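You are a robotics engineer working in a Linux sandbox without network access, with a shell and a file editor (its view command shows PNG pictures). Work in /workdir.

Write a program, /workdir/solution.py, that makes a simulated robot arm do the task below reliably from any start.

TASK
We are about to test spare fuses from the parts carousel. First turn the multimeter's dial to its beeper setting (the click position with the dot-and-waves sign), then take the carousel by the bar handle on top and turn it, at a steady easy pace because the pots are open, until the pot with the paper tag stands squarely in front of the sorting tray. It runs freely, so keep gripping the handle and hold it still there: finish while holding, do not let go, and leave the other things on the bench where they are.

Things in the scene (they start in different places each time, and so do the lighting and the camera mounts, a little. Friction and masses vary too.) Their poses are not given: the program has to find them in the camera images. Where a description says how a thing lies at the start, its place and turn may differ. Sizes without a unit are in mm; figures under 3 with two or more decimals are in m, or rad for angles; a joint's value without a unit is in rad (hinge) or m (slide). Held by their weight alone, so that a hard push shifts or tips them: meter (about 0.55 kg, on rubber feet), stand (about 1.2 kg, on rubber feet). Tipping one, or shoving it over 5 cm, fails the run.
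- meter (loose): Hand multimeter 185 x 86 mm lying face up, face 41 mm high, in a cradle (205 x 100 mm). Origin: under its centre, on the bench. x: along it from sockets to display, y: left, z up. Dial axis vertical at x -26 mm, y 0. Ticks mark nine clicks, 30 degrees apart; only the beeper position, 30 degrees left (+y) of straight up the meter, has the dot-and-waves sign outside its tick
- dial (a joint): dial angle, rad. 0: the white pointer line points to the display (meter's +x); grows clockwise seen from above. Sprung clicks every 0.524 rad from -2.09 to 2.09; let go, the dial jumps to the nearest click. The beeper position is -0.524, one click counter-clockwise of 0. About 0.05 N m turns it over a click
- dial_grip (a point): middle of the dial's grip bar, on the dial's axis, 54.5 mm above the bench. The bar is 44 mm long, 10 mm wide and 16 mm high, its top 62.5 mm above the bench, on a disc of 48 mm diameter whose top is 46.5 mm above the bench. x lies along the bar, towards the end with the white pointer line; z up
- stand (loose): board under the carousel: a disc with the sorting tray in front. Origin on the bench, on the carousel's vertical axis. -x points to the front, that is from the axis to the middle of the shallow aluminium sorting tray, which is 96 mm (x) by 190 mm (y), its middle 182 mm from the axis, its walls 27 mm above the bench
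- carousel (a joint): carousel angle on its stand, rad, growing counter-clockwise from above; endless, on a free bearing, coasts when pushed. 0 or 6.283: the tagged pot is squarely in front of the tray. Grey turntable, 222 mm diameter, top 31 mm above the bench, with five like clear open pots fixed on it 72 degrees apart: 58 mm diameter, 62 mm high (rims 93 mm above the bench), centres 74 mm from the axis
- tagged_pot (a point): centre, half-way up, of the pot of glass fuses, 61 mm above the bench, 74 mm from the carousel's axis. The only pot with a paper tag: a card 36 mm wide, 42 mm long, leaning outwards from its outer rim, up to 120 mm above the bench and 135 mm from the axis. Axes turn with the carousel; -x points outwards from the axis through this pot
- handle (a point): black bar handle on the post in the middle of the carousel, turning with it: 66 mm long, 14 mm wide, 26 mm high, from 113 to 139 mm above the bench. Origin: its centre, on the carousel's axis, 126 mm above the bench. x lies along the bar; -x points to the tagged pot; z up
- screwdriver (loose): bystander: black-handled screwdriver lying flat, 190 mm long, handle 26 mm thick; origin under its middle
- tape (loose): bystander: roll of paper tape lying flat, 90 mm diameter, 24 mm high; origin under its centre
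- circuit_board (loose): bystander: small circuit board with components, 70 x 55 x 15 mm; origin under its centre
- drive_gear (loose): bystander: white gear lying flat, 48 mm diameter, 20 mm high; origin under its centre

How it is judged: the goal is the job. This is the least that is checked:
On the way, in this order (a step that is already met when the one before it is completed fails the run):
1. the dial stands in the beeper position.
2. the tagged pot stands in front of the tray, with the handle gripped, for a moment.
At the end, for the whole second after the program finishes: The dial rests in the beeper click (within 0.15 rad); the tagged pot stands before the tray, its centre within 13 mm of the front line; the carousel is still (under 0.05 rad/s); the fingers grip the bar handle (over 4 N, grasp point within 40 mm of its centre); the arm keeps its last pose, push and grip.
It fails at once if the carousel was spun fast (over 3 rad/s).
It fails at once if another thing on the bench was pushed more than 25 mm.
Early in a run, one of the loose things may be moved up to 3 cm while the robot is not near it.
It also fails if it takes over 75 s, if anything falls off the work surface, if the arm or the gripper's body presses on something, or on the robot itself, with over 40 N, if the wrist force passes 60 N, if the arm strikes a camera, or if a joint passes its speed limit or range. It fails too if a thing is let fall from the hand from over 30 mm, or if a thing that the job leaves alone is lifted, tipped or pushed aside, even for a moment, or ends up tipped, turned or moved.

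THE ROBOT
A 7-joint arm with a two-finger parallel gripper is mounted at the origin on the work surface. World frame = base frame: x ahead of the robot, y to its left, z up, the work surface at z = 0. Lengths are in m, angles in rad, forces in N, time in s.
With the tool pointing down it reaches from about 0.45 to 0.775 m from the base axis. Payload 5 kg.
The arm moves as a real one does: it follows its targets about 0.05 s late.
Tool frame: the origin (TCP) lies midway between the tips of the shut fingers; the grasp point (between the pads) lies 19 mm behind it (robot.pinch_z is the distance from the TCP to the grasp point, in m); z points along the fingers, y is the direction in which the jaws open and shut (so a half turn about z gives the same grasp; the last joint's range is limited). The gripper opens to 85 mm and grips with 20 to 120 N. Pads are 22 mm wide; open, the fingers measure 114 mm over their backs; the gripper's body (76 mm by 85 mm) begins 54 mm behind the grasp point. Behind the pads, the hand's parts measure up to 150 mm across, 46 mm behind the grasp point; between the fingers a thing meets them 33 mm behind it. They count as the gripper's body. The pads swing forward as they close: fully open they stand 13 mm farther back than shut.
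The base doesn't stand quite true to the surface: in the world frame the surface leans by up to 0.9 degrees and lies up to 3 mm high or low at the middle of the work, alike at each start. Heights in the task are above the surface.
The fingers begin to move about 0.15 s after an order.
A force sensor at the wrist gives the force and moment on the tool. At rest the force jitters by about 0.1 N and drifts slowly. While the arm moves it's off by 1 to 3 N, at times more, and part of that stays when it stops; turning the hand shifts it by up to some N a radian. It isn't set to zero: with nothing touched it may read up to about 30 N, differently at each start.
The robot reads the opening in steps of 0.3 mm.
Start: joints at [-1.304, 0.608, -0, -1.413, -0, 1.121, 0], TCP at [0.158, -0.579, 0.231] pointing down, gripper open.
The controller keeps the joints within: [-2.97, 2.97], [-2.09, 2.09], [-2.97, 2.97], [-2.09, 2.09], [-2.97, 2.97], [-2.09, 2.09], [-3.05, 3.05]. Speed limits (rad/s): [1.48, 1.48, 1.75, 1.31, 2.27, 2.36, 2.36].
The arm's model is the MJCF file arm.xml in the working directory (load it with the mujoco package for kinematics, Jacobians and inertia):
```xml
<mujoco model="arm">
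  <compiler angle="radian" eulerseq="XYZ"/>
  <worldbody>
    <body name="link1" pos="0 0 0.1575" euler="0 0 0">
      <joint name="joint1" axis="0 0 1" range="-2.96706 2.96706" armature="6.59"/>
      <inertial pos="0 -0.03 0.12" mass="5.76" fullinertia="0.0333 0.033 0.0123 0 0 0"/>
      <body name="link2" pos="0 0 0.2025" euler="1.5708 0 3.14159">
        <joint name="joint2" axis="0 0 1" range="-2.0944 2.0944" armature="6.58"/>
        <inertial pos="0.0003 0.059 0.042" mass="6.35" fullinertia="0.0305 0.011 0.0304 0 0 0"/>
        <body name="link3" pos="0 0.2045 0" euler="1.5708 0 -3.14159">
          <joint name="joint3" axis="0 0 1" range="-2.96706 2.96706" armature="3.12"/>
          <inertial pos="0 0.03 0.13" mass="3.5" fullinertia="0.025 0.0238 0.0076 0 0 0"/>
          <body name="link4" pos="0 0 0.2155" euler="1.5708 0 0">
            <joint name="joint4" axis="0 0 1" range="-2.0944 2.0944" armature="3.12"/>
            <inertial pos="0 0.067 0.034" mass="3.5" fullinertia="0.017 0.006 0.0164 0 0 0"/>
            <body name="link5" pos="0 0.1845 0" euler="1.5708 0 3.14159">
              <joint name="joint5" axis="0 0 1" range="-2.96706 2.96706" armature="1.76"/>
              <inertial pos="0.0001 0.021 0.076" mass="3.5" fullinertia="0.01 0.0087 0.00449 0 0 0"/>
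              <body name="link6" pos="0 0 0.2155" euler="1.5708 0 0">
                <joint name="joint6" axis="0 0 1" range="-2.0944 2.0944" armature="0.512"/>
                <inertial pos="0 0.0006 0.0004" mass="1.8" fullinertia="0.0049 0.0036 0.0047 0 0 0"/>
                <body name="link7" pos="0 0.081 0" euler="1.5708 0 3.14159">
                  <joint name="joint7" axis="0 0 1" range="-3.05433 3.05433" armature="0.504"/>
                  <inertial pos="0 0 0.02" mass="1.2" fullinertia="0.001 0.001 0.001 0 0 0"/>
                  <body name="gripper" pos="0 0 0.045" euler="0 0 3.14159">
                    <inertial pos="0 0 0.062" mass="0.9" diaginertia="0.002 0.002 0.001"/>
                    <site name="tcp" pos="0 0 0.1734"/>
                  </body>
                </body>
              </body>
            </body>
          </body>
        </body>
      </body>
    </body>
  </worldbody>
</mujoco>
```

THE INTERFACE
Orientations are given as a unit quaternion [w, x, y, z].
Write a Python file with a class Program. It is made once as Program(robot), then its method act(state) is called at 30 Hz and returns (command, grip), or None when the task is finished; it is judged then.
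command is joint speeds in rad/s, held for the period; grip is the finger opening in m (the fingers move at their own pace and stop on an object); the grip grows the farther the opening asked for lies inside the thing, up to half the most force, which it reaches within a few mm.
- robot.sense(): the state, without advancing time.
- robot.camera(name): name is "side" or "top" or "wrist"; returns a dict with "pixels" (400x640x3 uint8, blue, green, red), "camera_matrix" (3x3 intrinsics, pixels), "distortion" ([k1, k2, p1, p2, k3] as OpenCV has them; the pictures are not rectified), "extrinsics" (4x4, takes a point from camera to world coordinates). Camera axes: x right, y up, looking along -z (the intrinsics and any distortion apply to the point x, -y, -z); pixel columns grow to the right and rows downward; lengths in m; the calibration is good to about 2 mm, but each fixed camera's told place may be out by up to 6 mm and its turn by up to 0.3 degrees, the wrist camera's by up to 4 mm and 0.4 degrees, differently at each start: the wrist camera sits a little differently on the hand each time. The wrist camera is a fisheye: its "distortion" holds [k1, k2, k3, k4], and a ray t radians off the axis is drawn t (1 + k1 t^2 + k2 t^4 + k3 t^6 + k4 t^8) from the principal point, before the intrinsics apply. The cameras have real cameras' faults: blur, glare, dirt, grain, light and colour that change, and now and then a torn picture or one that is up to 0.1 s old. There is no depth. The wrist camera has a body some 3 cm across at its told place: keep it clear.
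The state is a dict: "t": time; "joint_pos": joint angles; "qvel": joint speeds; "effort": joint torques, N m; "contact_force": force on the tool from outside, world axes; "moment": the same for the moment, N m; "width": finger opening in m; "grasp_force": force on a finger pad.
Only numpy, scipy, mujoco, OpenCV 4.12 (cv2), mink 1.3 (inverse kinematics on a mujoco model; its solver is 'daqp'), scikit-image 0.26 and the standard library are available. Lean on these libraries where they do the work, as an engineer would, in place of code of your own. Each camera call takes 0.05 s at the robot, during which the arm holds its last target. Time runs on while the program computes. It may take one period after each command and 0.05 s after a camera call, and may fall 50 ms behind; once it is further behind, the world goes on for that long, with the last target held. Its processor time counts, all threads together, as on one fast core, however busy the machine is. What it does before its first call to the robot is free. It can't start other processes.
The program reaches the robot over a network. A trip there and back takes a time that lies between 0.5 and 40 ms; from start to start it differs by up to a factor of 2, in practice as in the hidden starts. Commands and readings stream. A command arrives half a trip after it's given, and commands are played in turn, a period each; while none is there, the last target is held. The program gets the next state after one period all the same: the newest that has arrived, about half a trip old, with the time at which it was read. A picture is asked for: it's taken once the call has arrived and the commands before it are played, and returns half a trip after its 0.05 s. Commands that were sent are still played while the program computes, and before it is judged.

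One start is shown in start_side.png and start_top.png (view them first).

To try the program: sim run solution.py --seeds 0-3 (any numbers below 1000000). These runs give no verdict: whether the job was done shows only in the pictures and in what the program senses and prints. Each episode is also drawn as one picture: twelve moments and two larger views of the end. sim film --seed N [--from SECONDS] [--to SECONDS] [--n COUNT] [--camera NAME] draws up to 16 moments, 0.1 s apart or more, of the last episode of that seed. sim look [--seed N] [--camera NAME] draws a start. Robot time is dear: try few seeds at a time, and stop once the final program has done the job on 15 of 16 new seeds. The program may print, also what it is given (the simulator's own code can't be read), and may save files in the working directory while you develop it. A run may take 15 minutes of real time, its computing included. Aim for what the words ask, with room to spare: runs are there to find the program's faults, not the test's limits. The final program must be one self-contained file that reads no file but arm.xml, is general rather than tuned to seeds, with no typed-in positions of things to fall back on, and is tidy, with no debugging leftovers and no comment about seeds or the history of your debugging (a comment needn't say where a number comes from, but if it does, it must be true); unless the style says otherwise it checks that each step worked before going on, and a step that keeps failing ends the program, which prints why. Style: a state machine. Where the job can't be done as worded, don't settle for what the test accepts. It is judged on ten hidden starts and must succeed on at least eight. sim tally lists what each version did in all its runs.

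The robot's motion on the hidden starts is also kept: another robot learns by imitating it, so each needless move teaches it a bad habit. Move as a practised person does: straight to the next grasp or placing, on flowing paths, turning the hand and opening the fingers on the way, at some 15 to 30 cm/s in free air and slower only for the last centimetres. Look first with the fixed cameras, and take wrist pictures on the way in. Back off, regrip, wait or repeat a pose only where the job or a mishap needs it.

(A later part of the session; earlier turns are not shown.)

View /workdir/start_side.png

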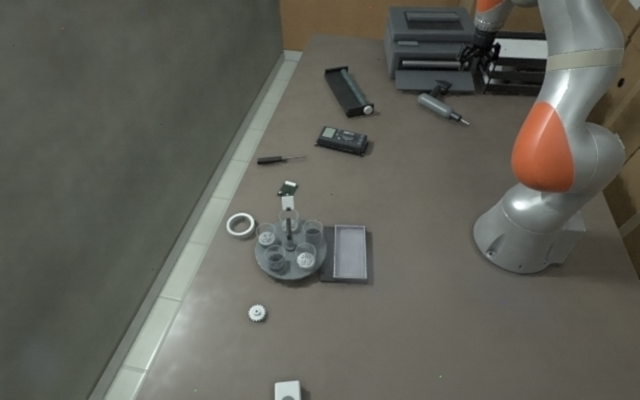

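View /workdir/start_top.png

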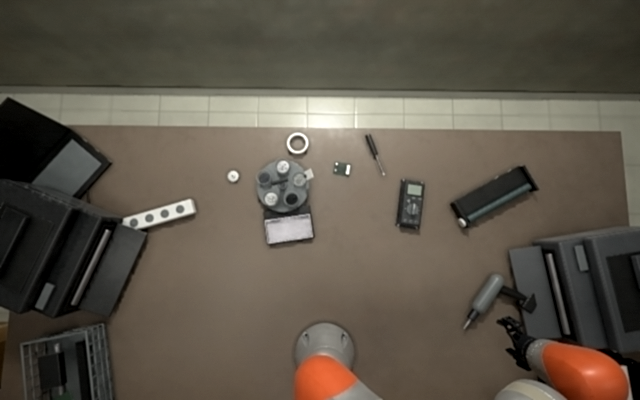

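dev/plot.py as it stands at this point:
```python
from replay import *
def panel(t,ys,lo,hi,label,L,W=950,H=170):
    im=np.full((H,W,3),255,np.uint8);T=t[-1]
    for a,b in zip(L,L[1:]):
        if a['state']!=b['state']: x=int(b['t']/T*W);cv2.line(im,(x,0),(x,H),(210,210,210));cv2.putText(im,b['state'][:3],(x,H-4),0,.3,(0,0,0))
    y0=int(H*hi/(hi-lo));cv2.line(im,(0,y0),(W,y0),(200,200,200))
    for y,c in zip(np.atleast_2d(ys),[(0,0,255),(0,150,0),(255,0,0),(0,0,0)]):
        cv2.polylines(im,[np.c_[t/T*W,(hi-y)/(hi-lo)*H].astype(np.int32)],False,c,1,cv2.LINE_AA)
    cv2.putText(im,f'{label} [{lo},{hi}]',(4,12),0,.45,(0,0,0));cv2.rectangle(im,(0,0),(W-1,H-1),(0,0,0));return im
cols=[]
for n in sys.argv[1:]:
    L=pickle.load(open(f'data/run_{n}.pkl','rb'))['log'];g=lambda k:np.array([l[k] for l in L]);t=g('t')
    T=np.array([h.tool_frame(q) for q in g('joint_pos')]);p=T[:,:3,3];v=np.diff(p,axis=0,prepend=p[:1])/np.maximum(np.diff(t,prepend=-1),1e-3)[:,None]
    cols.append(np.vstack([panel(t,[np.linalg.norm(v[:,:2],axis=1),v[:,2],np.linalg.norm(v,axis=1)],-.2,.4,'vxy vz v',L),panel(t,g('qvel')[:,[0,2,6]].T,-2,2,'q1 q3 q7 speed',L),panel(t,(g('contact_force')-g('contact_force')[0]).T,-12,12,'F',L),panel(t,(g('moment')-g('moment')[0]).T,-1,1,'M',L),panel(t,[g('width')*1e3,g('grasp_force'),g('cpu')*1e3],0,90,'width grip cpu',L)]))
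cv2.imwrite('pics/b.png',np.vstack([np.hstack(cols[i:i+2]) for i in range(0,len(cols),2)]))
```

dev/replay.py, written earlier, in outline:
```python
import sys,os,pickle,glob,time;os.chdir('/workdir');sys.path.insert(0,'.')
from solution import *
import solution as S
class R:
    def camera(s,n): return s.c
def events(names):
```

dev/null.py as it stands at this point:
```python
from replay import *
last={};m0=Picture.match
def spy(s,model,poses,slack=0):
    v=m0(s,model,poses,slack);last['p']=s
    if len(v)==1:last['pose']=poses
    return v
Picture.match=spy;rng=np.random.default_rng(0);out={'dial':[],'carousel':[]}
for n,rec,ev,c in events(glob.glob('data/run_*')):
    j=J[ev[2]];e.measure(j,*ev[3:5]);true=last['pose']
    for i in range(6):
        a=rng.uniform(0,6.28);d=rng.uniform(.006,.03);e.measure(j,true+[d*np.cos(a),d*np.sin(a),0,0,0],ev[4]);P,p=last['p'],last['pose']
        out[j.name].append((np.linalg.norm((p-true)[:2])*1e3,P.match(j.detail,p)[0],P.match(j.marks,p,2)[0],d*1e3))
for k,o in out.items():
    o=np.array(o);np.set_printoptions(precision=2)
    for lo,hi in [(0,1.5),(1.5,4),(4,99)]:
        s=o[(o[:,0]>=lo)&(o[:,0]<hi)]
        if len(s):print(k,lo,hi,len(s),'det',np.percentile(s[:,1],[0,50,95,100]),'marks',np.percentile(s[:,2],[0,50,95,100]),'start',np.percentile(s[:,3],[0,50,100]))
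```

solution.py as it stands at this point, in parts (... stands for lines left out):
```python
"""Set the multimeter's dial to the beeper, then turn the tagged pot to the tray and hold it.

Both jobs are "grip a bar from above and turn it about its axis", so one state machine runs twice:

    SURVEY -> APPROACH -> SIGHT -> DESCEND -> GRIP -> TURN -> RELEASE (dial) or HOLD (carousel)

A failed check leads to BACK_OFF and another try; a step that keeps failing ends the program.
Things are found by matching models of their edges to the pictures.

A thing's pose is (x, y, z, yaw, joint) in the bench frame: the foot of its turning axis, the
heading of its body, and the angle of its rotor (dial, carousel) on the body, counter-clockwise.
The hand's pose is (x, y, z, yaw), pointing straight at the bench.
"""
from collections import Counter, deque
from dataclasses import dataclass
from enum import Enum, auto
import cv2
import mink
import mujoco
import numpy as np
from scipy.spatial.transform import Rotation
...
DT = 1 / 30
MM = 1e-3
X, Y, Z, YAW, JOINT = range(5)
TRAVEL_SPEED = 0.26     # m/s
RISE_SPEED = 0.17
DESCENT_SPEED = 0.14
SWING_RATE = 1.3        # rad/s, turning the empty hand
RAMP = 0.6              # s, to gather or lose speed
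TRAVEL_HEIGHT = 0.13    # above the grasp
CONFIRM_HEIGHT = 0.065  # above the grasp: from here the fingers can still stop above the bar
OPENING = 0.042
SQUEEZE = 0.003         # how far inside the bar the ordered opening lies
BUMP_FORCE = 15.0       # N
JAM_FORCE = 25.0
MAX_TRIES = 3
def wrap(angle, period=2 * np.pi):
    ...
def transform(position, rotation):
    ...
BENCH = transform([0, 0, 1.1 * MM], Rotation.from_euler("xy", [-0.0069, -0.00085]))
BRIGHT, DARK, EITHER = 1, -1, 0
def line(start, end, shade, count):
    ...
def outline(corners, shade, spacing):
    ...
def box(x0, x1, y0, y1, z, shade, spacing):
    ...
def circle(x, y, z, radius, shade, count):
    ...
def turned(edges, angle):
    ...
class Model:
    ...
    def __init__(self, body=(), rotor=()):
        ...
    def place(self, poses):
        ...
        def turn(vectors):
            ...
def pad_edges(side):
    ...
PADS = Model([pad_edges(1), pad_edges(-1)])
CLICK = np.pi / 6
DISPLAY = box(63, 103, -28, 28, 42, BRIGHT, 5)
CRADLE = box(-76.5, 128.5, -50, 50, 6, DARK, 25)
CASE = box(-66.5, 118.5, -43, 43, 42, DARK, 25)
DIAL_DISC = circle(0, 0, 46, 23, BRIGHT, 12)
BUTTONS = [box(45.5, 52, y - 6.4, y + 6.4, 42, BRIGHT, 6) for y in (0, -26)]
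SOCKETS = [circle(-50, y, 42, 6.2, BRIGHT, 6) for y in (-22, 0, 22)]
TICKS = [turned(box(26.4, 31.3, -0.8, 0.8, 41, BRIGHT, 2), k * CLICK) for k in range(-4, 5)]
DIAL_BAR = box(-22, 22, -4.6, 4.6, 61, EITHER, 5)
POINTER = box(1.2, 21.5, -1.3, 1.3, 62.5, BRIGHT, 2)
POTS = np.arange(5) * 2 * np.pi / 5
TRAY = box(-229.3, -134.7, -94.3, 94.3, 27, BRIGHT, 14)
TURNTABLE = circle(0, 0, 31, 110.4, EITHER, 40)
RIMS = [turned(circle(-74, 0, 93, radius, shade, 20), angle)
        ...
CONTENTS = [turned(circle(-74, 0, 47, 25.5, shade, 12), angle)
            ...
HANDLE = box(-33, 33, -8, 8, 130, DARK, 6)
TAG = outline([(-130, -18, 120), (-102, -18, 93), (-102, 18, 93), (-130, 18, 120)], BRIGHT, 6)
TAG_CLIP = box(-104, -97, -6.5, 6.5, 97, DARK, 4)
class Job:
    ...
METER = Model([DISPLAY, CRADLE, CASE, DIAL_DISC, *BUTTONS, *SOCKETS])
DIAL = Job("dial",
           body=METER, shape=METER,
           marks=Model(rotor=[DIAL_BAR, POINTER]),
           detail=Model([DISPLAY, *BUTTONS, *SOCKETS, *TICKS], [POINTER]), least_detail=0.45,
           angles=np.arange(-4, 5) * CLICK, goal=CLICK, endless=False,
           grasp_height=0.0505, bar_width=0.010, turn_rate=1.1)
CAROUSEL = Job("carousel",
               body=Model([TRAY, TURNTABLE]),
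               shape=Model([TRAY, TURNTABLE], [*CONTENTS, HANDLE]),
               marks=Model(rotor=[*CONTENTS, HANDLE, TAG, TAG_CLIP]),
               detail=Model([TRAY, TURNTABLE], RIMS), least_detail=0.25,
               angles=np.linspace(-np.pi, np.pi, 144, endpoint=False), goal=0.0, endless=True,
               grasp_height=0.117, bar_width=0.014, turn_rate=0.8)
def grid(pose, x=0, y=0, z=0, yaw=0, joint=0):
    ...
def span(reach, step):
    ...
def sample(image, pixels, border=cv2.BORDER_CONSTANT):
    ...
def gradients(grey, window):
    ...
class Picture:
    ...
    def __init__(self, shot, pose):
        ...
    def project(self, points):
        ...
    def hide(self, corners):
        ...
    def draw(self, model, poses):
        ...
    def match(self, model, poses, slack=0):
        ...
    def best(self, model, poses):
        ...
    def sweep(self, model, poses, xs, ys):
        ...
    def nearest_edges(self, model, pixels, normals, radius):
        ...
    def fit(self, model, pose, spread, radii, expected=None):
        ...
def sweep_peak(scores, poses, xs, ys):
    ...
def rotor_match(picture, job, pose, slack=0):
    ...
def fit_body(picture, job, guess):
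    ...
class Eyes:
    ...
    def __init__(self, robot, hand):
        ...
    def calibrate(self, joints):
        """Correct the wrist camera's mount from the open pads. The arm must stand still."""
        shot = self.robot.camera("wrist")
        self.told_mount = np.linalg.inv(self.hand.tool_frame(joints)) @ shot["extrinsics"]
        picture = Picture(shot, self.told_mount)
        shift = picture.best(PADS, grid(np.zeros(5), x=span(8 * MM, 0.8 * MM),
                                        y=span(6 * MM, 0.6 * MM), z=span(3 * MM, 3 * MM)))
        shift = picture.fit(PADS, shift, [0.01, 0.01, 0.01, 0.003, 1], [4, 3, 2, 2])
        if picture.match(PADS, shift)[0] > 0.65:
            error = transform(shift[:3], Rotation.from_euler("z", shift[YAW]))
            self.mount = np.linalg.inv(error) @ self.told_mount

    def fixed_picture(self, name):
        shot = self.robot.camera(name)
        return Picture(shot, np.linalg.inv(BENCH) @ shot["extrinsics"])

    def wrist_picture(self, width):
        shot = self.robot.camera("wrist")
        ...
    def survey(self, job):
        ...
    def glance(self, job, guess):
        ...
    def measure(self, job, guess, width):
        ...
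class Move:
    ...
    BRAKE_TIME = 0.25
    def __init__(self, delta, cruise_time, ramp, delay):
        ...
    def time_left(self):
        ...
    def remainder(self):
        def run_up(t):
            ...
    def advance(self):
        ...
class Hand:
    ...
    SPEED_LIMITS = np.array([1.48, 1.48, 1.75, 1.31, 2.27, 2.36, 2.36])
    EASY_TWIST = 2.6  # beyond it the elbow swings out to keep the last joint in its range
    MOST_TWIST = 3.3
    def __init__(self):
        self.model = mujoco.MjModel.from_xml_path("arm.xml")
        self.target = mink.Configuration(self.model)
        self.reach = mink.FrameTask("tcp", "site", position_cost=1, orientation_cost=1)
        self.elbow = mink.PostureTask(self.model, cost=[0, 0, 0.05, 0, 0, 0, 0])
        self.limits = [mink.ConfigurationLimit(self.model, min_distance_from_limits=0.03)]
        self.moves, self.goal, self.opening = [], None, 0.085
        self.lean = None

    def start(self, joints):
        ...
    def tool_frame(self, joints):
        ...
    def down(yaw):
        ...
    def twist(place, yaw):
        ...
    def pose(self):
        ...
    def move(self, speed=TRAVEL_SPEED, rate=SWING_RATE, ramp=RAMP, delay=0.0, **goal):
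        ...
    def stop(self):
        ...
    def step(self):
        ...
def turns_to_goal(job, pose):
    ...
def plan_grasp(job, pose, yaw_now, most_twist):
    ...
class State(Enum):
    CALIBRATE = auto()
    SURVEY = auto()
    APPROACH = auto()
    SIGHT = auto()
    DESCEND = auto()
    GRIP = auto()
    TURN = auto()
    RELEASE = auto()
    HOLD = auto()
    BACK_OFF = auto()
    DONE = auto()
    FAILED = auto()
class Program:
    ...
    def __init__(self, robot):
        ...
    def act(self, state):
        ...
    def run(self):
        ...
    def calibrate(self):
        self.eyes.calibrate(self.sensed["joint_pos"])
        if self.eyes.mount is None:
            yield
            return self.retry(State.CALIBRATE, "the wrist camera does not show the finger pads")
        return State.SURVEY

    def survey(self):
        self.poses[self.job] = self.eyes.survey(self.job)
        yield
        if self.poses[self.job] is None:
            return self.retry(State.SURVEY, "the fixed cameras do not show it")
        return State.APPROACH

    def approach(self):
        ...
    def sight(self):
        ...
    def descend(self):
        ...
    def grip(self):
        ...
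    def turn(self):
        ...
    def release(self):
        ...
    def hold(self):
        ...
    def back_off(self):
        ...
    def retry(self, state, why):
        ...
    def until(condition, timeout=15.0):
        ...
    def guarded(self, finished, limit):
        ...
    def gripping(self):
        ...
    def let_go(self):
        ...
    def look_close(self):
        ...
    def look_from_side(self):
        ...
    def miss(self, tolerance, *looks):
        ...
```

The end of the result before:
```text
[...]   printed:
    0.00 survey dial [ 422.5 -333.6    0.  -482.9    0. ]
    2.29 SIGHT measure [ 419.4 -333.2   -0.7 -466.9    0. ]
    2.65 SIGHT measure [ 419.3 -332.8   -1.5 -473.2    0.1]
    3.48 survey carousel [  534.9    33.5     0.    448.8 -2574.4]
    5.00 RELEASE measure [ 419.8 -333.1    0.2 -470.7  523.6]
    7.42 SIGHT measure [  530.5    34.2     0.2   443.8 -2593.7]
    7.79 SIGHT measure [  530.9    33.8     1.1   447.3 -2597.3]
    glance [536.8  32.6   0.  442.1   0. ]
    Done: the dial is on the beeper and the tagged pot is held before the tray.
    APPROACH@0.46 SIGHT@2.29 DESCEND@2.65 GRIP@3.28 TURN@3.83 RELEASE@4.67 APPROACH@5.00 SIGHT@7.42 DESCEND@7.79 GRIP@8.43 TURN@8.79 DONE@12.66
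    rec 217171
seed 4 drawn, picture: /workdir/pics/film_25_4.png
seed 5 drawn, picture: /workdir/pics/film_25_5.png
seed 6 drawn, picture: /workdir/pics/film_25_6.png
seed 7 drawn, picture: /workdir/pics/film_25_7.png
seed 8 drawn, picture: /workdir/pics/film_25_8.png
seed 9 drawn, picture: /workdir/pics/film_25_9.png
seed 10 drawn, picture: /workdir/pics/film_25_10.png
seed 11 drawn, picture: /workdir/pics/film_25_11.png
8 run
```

```bash
cd /workdir; python dev/replay.py 189497 186983 229410 151503 104811 183581 354943 217171 | cut -c1-24,60-; python dev/plot.py 151503 104811 183581 217171
cat > dev/ends.py <<'E'
import cv2,sys,numpy as np
ims=[]
for f in sys.argv[1:]:
    im=cv2.imread(f);ims.append(np.hstack([im[675:1125,:600],cv2.resize(im[825:975,750:1050],(600,300),interpolation=cv2.INTER_CUBIC).repeat(1,0)[np.clip(np.arange(450)-75,0,299)]][:1]+[cv2.resize(im[850:1000,920:1030],(330,450),interpolation=cv2.INTER_CUBIC)]))
ims+=[ims[0]*0]*(len(ims)%2)
cv2.imwrite('pics/c.png',np.vstack([np.hstack(ims[i:i+2]) for i in range(0,len(ims),2)]))
E
python dev/ends.py pics/film_25_*.png
```

View /workdir/pics/b.png

View /workdir/pics/c.png

```text
189497 APPR dial OK  [ 3et 0.91 marks 0.88 alt 0.36  25ms
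189497 SIGH dial OK  [ 3et 0.87 marks 0.85 alt 0.35  25ms
189497 RELE dial OK  [ 3et 0.95 marks 0.90 alt 0.43  19ms
189497 APPR caro OK  [  .8] det 0.63 marks 0.80 alt 0.48  34ms
189497 SIGH caro OK  [  .1] det 0.60 marks 0.80 alt 0.45  35ms
186983 APPR dial OK  [  .1] det 0.93 marks 0.87 alt 0.65  20ms
186983 SIGH dial OK  [  .1] det 0.93 marks 0.91 alt 0.54  21ms
186983 RELE dial OK  [ 4et 0.97 marks 0.89 alt 0.36  19ms
186983 APPR caro OK  [ 6et 0.69 marks 0.85 alt 0.39  33ms
186983 SIGH caro OK  [ 6et 0.64 marks 0.74 alt 0.37  33ms
229410 APPR dial OK  [ 5et 0.83 marks 0.88 alt 0.37  20ms
229410 SIGH dial OK  [ 5et 0.94 marks 0.89 alt 0.40  20ms
229410 RELE dial OK  [ 5et 0.94 marks 0.87 alt 0.40  20ms
229410 APPR caro OK  [ 6et 0.62 marks 0.81 alt 0.45  33ms
229410 SIGH caro OK  [ 6et 0.51 marks 0.78 alt 0.41  33ms
151503 APPR dial OK  [ 5et 0.95 marks 0.90 alt 0.39  21ms
151503 SIGH dial OK  [ 5et 0.96 marks 0.92 alt 0.40  19ms
151503 RELE dial OK  [ 5et 0.97 marks 0.92 alt 0.38  19ms
151503 APPR caro OK  [ 6et 0.57 marks 0.84 alt 0.49  32ms
151503 SIGH caro OK  [ 6et 0.57 marks 0.81 alt 0.49  32ms
104811 APPR dial OK  [  .1] det 0.90 marks 0.89 alt 0.54  18ms
104811 SIGH dial OK  [  .1] det 0.92 marks 0.91 alt 0.51  18ms
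104811 RELE dial OK  [ 4et 0.74 marks 0.49 alt 0.33  19ms
104811 APPR caro OK  [ 5et 0.61 marks 0.80 alt 0.47  31ms
104811 SIGH caro OK  [ 5et 0.56 marks 0.76 alt 0.45  31ms
183581 APPR dial OK  [ 4et 0.94 marks 0.90 alt 0.38  20ms
183581 SIGH dial OK  [ 4et 0.92 marks 0.91 alt 0.40  19ms
183581 RELE dial OK  [ 4et 0.96 marks 0.88 alt 0.39  19ms
183581 APPR caro OK  [  .3] det 0.61 marks 0.78 alt 0.38  31ms
183581 SIGH caro OK  [  .7] det 0.58 marks 0.73 alt 0.38  34ms
354943 APPR dial OK  [ 4et 0.92 marks 0.87 alt 0.37  21ms
354943 SIGH dial OK  [ 4et 0.93 marks 0.88 alt 0.37  19ms
354943 RELE dial OK  [ 4et 0.96 marks 0.90 alt 0.39  20ms
354943 APPR caro OK  [  .1] det 0.56 marks 0.72 alt 0.38  33ms
354943 SIGH caro OK  [  .6] det 0.56 marks 0.68 alt 0.39  32ms
217171 APPR dial OK  [ 4et 0.93 marks 0.89 alt 0.36  21ms
217171 SIGH dial OK  [ 4et 0.67 marks 0.84 alt 0.34  20ms
217171 RELE dial OK  [ 4et 0.75 marks 0.52 alt 0.33  20ms
217171 APPR caro OK  [  .7] det 0.60 marks 0.81 alt 0.40  34ms
217171 SIGH caro OK  [  .3] det 0.56 marks 0.79 alt 0.40  31ms
```

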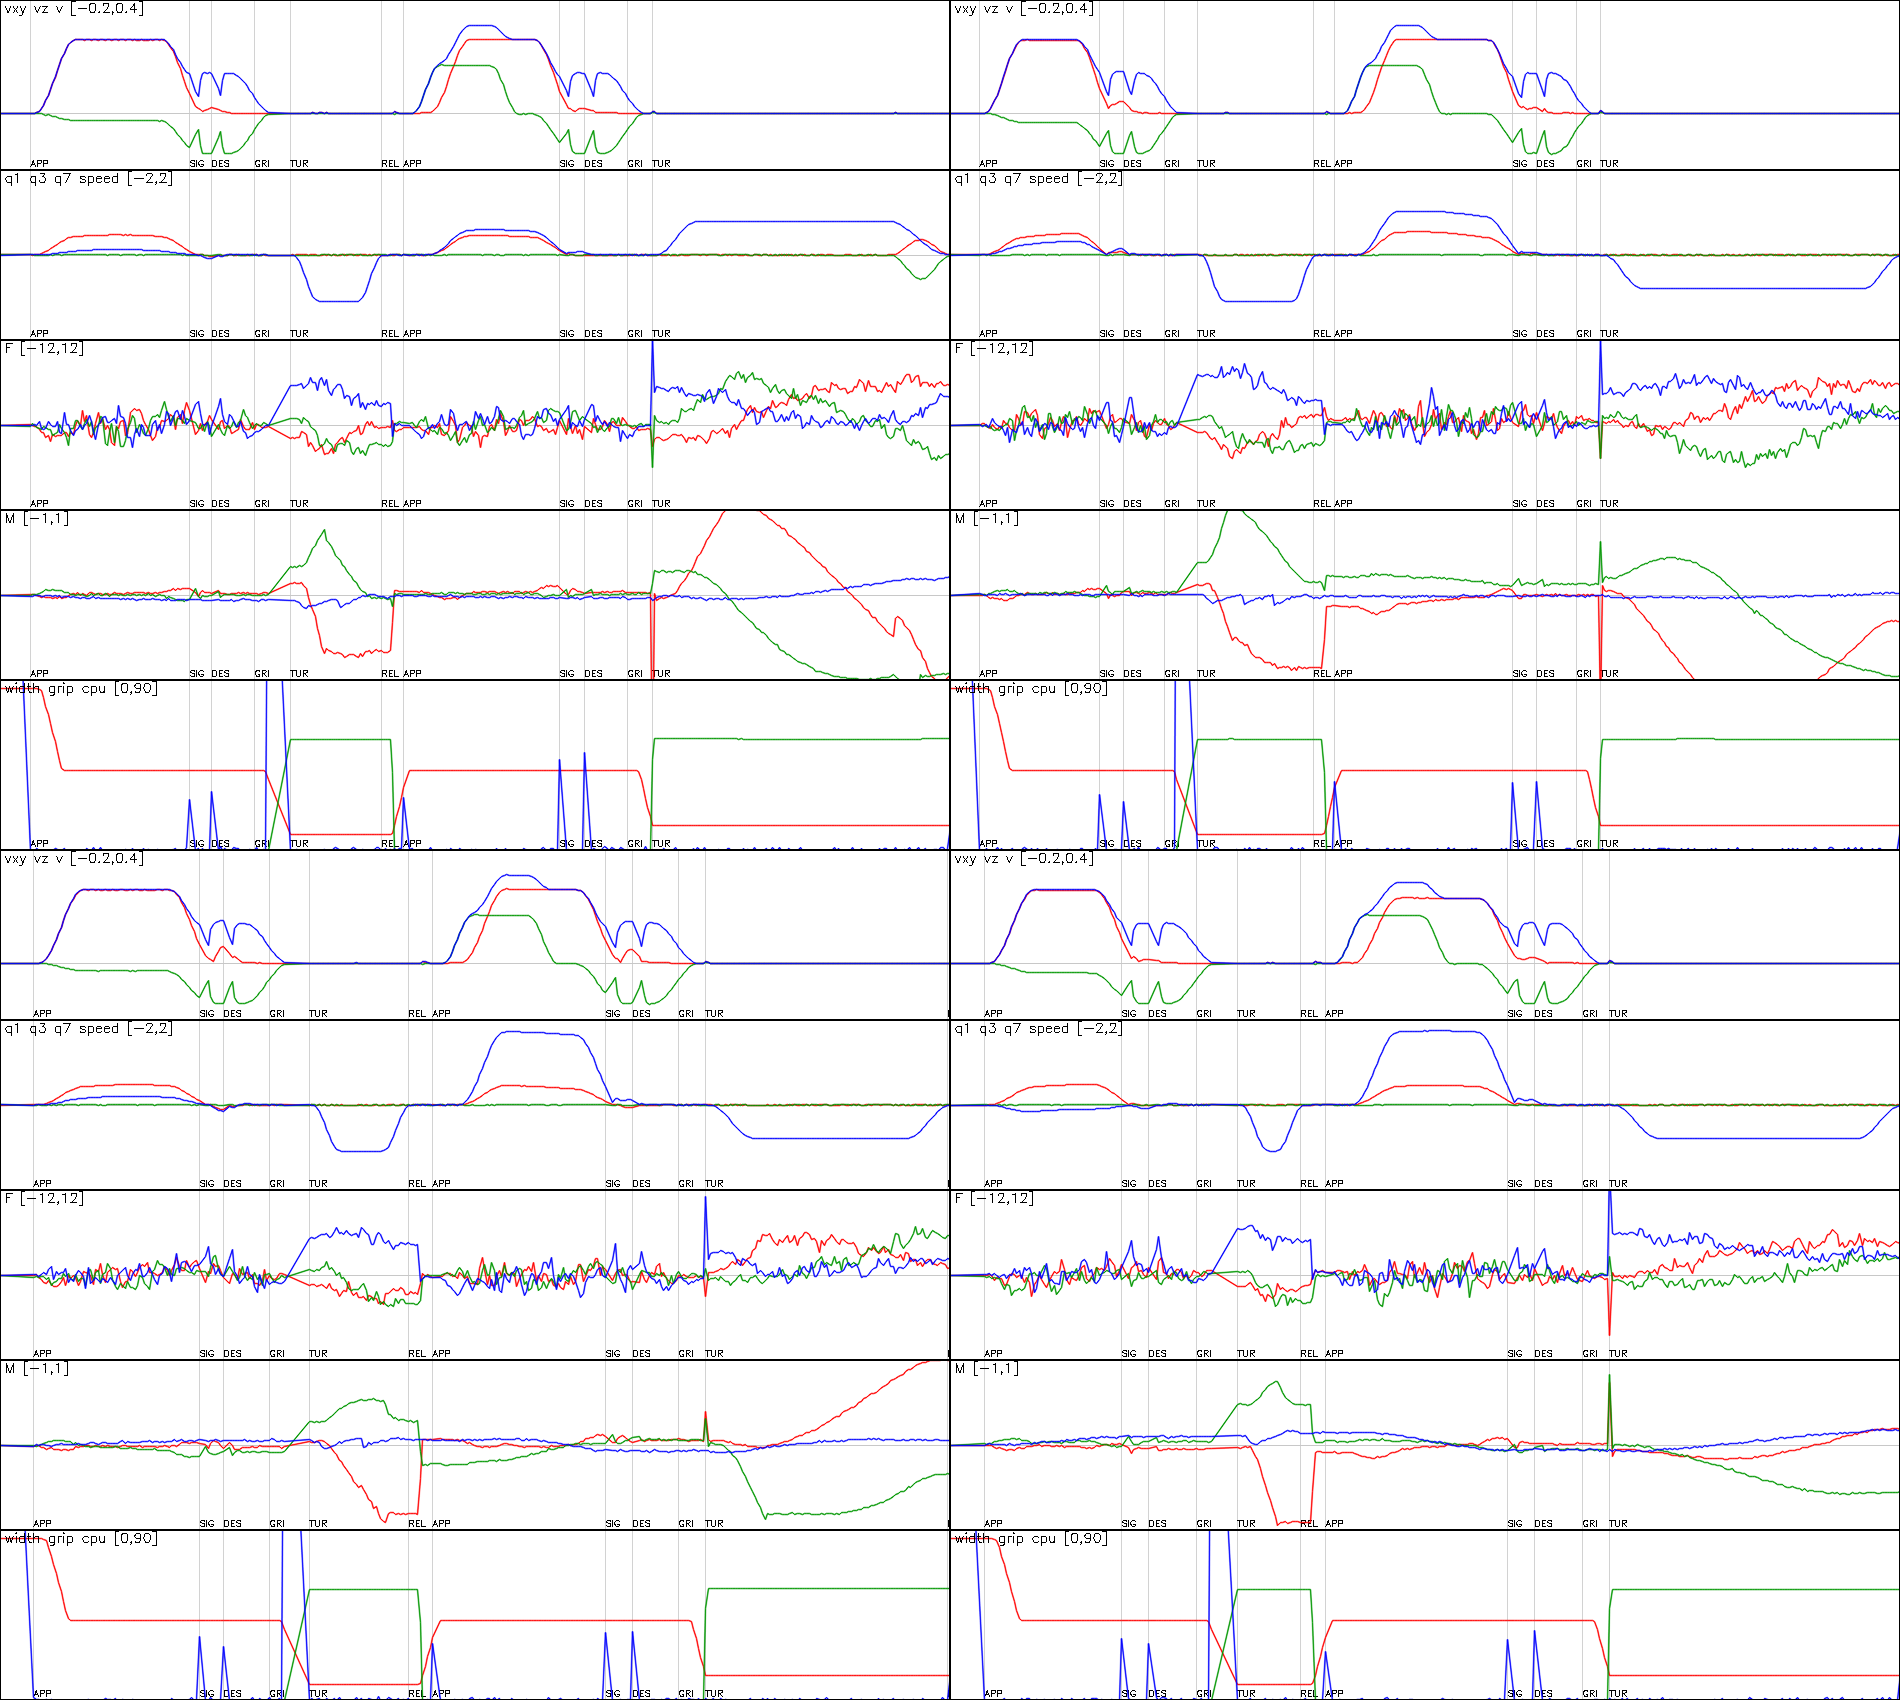

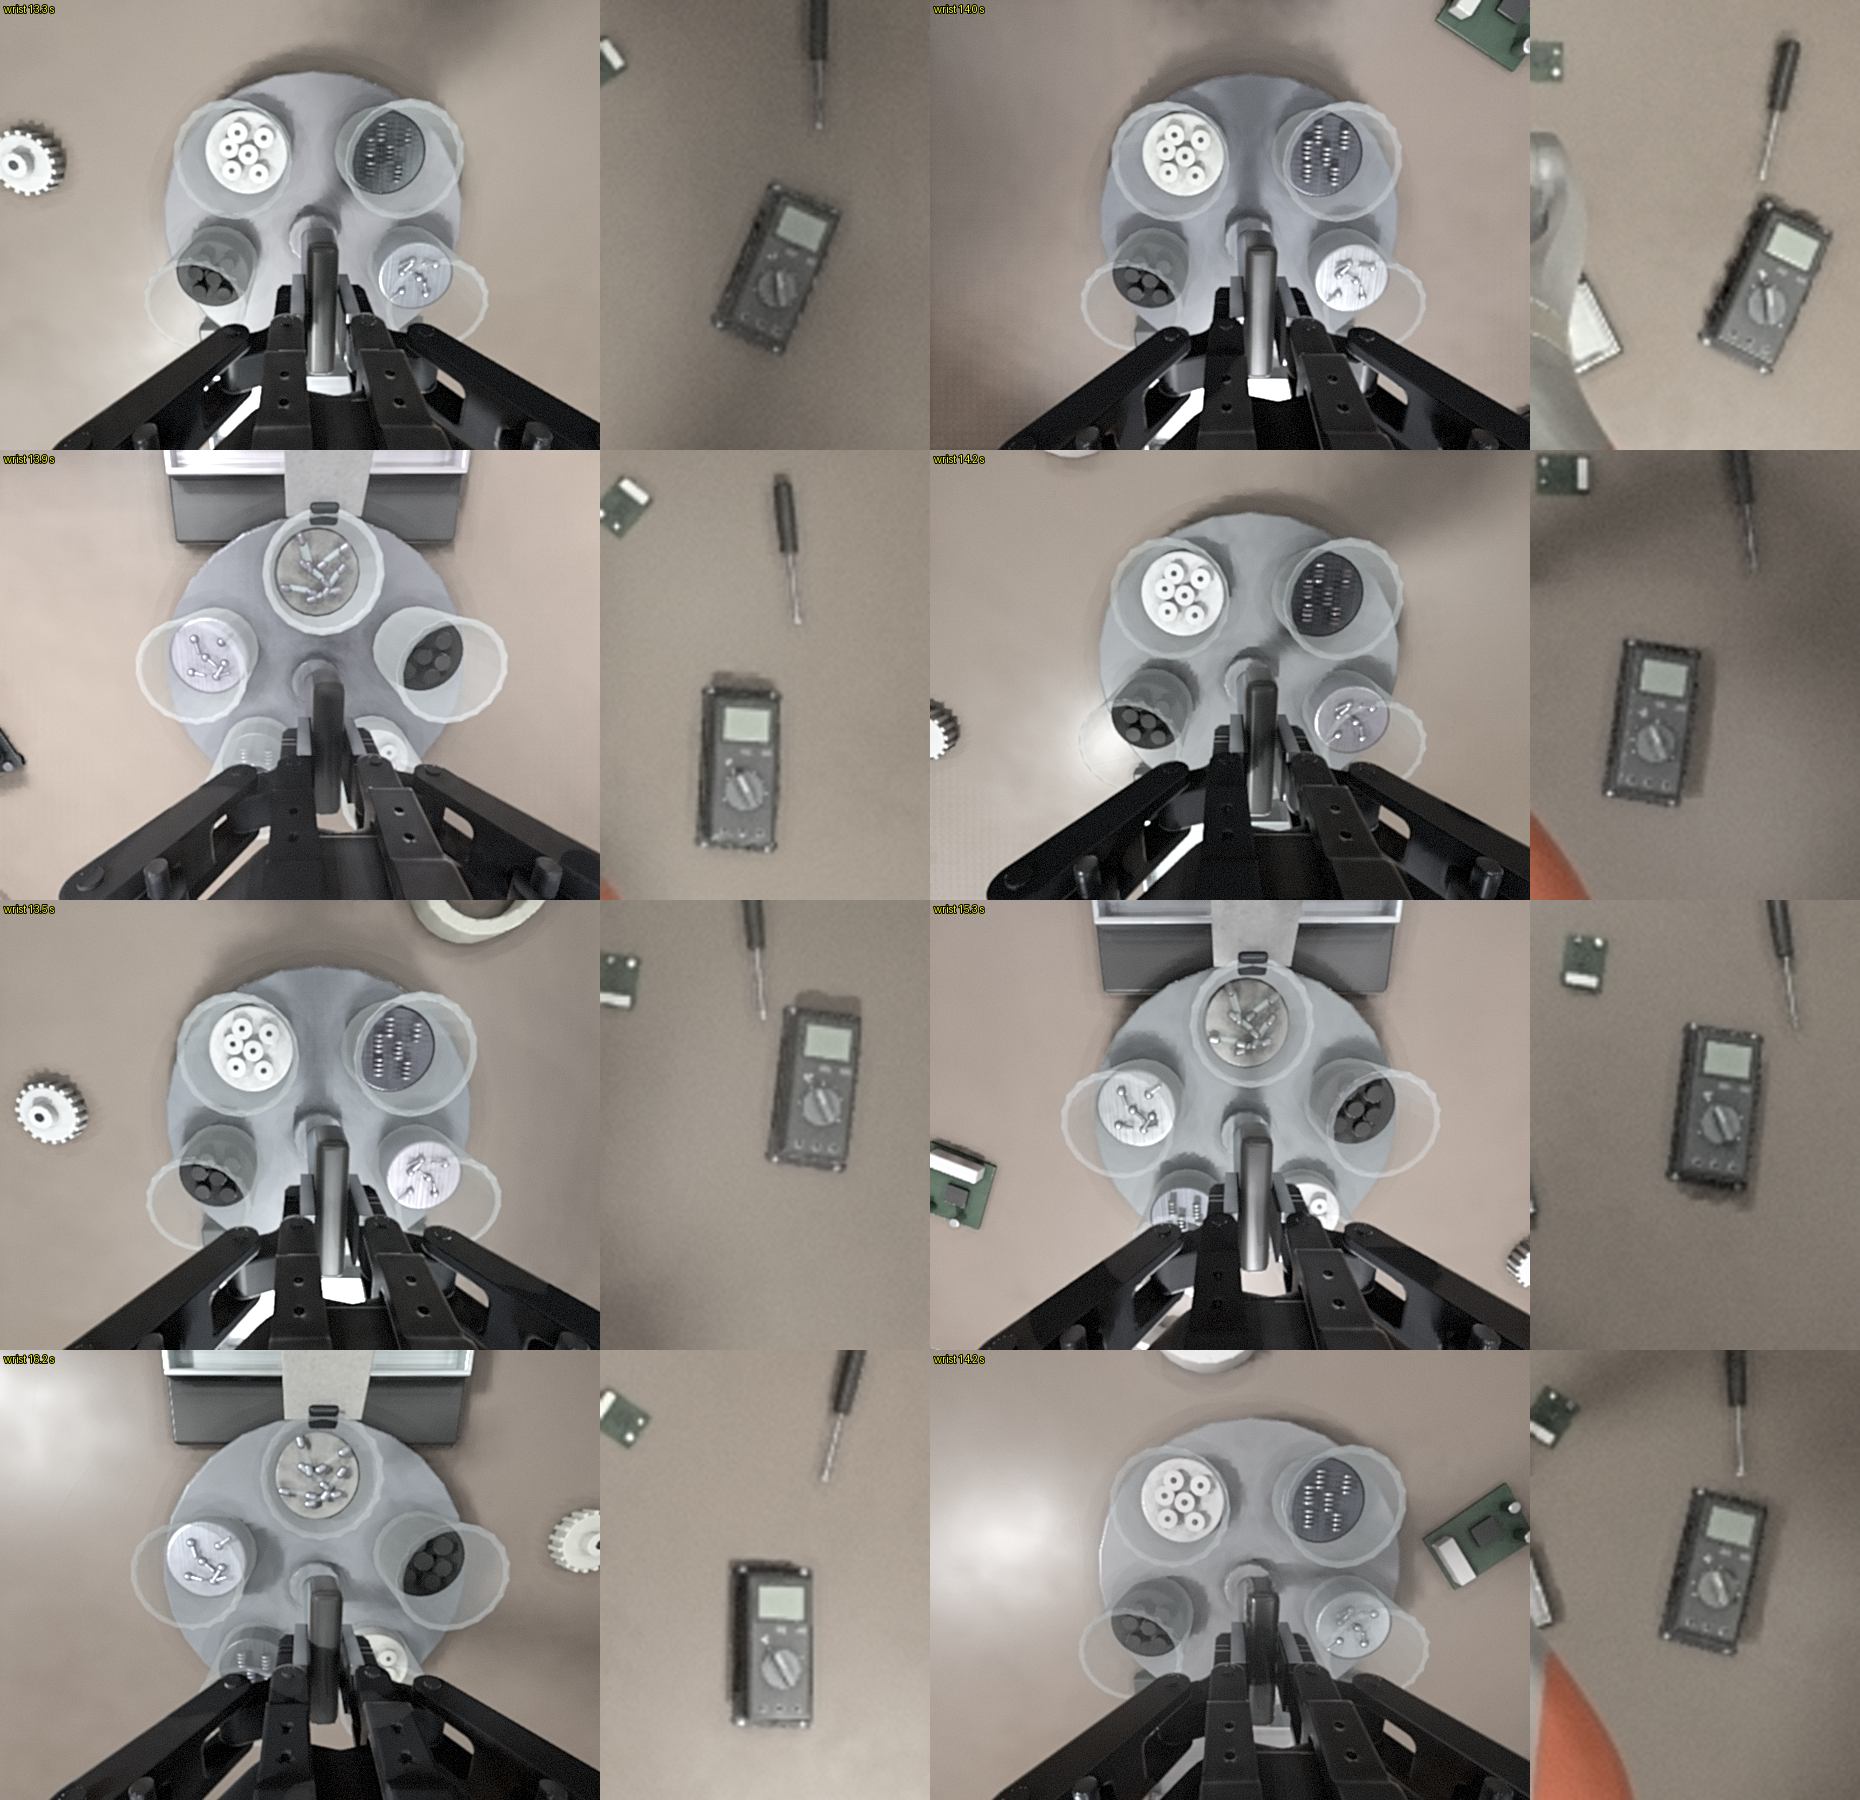

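```bash
cd /workdir; python - <<'E'
s=open('solution.py').read()
def rep(a,b):
    global s
    assert a in s,a
    s=s.replace(a,b)
def between(a,b,new):
    global s
    i=s.index(a);j=s.index(b,i);s=s[:i]+new+s[j:]
rep('''        """Correct the wrist camera's mount from the open pads. The arm must stand still."""''','''        """Correct the wrist camera's mount from the open pads, if seen. The arm must stand still."""''')
between('        if picture.match(PADS, shift)[0] > 0.65','    def fixed_picture','''        seen = picture.match(PADS, shift)[0] > 0.65
        error = transform(shift[:3], Rotation.from_euler("z", shift[YAW])) if seen else np.eye(4)
        self.mount = np.linalg.inv(error) @ self.told_mount
        return seen

''')
between('''        self.eyes.calibrate(self.sensed''','    def survey(self):','''        for _ in range(MAX_TRIES):
            if self.eyes.calibrate(self.sensed["joint_pos"]):
                break
            yield
        else:
            print("The finger pads are not clear in the wrist picture: using the mount as told.")
        return State.SURVEY

''')
rep('    SURVEY -> APPROACH','    SURVEY -> APPROACH')
rep('A failed check leads','It starts with CALIBRATE, which corrects the wrist camera\'s mount from the finger pads it sees.\nA failed check leads')
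rep('''        self.lean = None
''','''        self.lean = None  # of the hand off the bench's normal at the start; it fades out
''')
open('solution.py','w').write(s)
E
cat > dev/t8.py <<'E'
from replay import *
np.set_printoptions(precision=2)
class R2:
    def camera(s,n): return s.d[n]
e.robot=R2();m0=Picture.match;log=[]
def spy(s,model,poses,slack=0):
    v=m0(s,model,poses,slack)
    if len(v)==1:log.append(v[0])
    elif len(v) in(9,144): log.append(v.max());log.append(np.sort(v)[-2] if len(v)==9 else v[np.abs(wrap(CAROUSEL.angles-CAROUSEL.angles[v.argmax()]))>.3].max())
    return v
Picture.match=spy
for f in glob.glob('data/run_*'):
    rec=pickle.load(open(f,'rb'))
    for ev in rec['ev']:
        if ev[0]=='s': e.robot.d={c['name']:c for c in rec['pics'][ev[1]:ev[1]+2]};e.survey(J[ev[2]]);log.append(-1)
        if ev[0]=='g': e.robot.d={'side':rec['pics'][ev[1]]};e.glance(J[ev[2]],ev[3])
    print(np.array(log));log.clear()
rng=np.random.default_rng(0);qs=[];vs=[];er=[]
for i in range(60):
    h=Hand();h.start(np.array([-1.304,.608,0,-1.413,0,1.121,0]))
    def go(**k):
        h.move(**k)
        while h.moves:
            vs.append(np.abs(h.step())/h.SPEED_LIMITS);qs.append(np.abs(h.target.q));er.append(np.linalg.norm((np.linalg.inv(BENCH)@h.tool_frame(h.target.q))[:3,3]-h.pose[:3]))
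    for j,p in [(DIAL,[rng.uniform(.37,.58),rng.uniform(-.4,-.18),0,rng.uniform(-.6,.3),rng.choice(DIAL.angles)]),(CAROUSEL,[rng.uniform(.46,.69),rng.uniform(-.02,.28),0,rng.uniform(-.6,.6),wrap(np.pi+rng.normal()*.5)])]:
        p=np.array(p);yaw,t=plan_grasp(j,p,h.goal[3],np.pi+.01);go(x=p[0],y=p[1],z=j.grasp_height+.13,yaw=yaw);go(z=j.grasp_height);go(yaw=yaw+t,rate=j.turn_rate);go(z=.2)
print(np.max(qs,0),np.max(vs,0),max(er)*1e3)
E
python dev/t8.py
cat > dev/fault.py <<'E'

_Traced = Program
class Program(_Traced):
    def __init__(s, robot):
        super().__init__(robot); e = s.eyes; m1, s1, g1 = e.measure, e.survey, e.glance; s.n = Counter()
        def survey(job):
            p = s1(job); s.n['s', job] += 1
            if job is DIAL and s.n['s', job] == 1: p = p + [.025, -.02, 0, .1, CLICK * 2]
            if job is CAROUSEL and s.n['s', job] == 1: return None
            return p
        def measure(job, guess, width):
            p = m1(job, guess, width); s.n[job] += 1
            if job is CAROUSEL and s.n[job] == 2: return None
            return p
        e.survey, e.measure = survey, measure
    def turn(s):
        s.n['t', s.job] += 1
        if s.n['t', s.job] == 1: s.turn_ahead -= CLICK if s.job is DIAL else 0.2
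        return (yield from super().turn())
E
cat solution.py dev/hook.py dev/fault.py > dev/faulty.py; sim run dev/faulty.py --seeds 0
```

```text
[ 0.67  0.49  0.53  0.27  0.38  0.34 -1.    0.74  0.77  0.64  0.12  0.59  0.17 -1.    0.41  0.17  0.74]
[ 0.62  0.57  0.55  0.27  0.5   0.35 -1.    0.74  0.76  0.71  0.19  0.6   0.2  -1.    0.36  0.15  0.72]
[ 0.62  0.58  0.46  0.26  0.49  0.35 -1.    0.85  0.8   0.75  0.19  0.63  0.25 -1.    0.44  0.22  0.77]
[ 0.59  0.56  0.47  0.38  0.61  0.46 -1.    0.83  0.81  0.75  0.1   0.59  0.19 -1.  ]
[ 0.57  0.51  0.46  0.26  0.53  0.53 -1.    0.8   0.72  0.64  0.12  0.58  0.2  -1.    0.52  0.13  0.71]
[ 0.64  0.58  0.54  0.27  0.49  0.35 -1.    0.84  0.76  0.75  0.15  0.63  0.2  -1.  ]
[ 0.43  0.42  0.14  0.09  0.4   0.36 -1.    0.47  0.62  0.58  0.16  0.59  0.26 -1.    0.37  0.17  0.61]
[ 0.58  0.57  0.58  0.29  0.49  0.35 -1.    0.78  0.78  0.74  0.2   0.58  0.23 -1.  ]
[ 0.59  0.53  0.5   0.29  0.46  0.35 -1.    0.79  0.75  0.69  0.22  0.64  0.24 -1.  ]
[ 0.66  0.56  0.41  0.25  0.36  0.35 -1.    0.78  0.86  0.71  0.19  0.62  0.18 -1.    0.56  0.14  0.82]
[ 0.62  0.61  0.51  0.4   0.57  0.46 -1.    0.83  0.77  0.74  0.23  0.67  0.16 -1.    0.53  0.21  0.76]
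[ 0.65  0.51  0.47  0.27  0.38  0.3  -1.    0.82  0.81  0.69  0.21  0.68  0.19 -1.    0.53  0.12  0.8 ]
[1.3  1.08 0.38 2.05 0.32 1.44 2.97] [0.58 0.35 0.43 0.61 0.28 0.27 0.77] 7.795613633200523e-05
seed 0: ran (20.42 s, 0.62 s of it while the program computed)
  peaks (forces smoothed over 0.04 s; joint_speed as a share of its limit): {'wrist_N': 8.99, 'joint_speed': 0.55}
  printed:
    0.00 survey dial [  490.5  -316.1     0.   -464.4 -1047.2]
    2.59 SIGHT measure [  488.8  -321.1     1.1  -449.  -1047.2]
    3.59 SIGHT measure [  488.9  -321.3     0.2  -454.9 -1047.2]
    4.69 survey carousel [  570.3    72.1    -0.     43.6 -1178.1]
    6.70 RELEASE measure [ 488.5 -321.5    0.3 -455.    -0. ]
    6.79 RELEASE measure [ 488.5 -321.5    0.3 -455.2   -0. ]
    Trying the dial again: it is not seen in the beeper click.
    9.08 SIGHT measure [ 488.3 -321.2   -0.  -455.1    0. ]
    9.62 SIGHT measure [ 488.6 -321.5   -5.1 -498.3   -0. ]
    10.28 survey carousel [  570.3    72.1     0.     43.9 -1178.1]
    11.79 RELEASE measure [ 488.5 -321.7    0.1 -456.5  523.5]
    14.08 SIGHT measure [  569.4    67.5     0.6    42.8 -1205.7]
    14.44 SIGHT measure [  569.2    67.5     0.7    43.5 -1210.6]
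    14.54 SIGHT measure [  569.3    67.5    -0.1    43.8 -1210.3]
    14.88 SIGHT measure [  568.5    67.3    -3.4    44.3 -1210.4]
    glance [ 566.2   73.1    0.    36.2 -218.2]
    17.57 HOLD measure [ 569.3   67.5    1.6   35.4 -180.4]
    glance [ 566.2   73.1    0.    36.5 -218.2]
    17.75 HOLD measure [ 569.2   67.6    1.5   35.3 -180.2]
    Trying the carousel again: the tagged pot does not stand square.
    glance [566.3  73.5  -0.   37.6   0. ]
    Done: the dial is on the beeper and the tagged pot is held before the tray.
    APPROACH@0.46 SIGHT@2.59 DESCEND@3.59 GRIP@4.49 TURN@5.03 RELEASE@6.37 BACK_OFF@6.88 APPROACH@8.05 SIGHT@9.08 DESCEND@9.62 GRIP@10.08 TURN@10.62 RELEASE@11.46 APPROACH@11.79 SIGHT@14.08 DESCEND@14.88 GRIP@15.21 TURN@15.57 HOLD@17.44 TURN@17.85 DONE@19.05
    rec 367348
seed 0 drawn, picture: /workdir/pics/film_26_0.png
1 run
```

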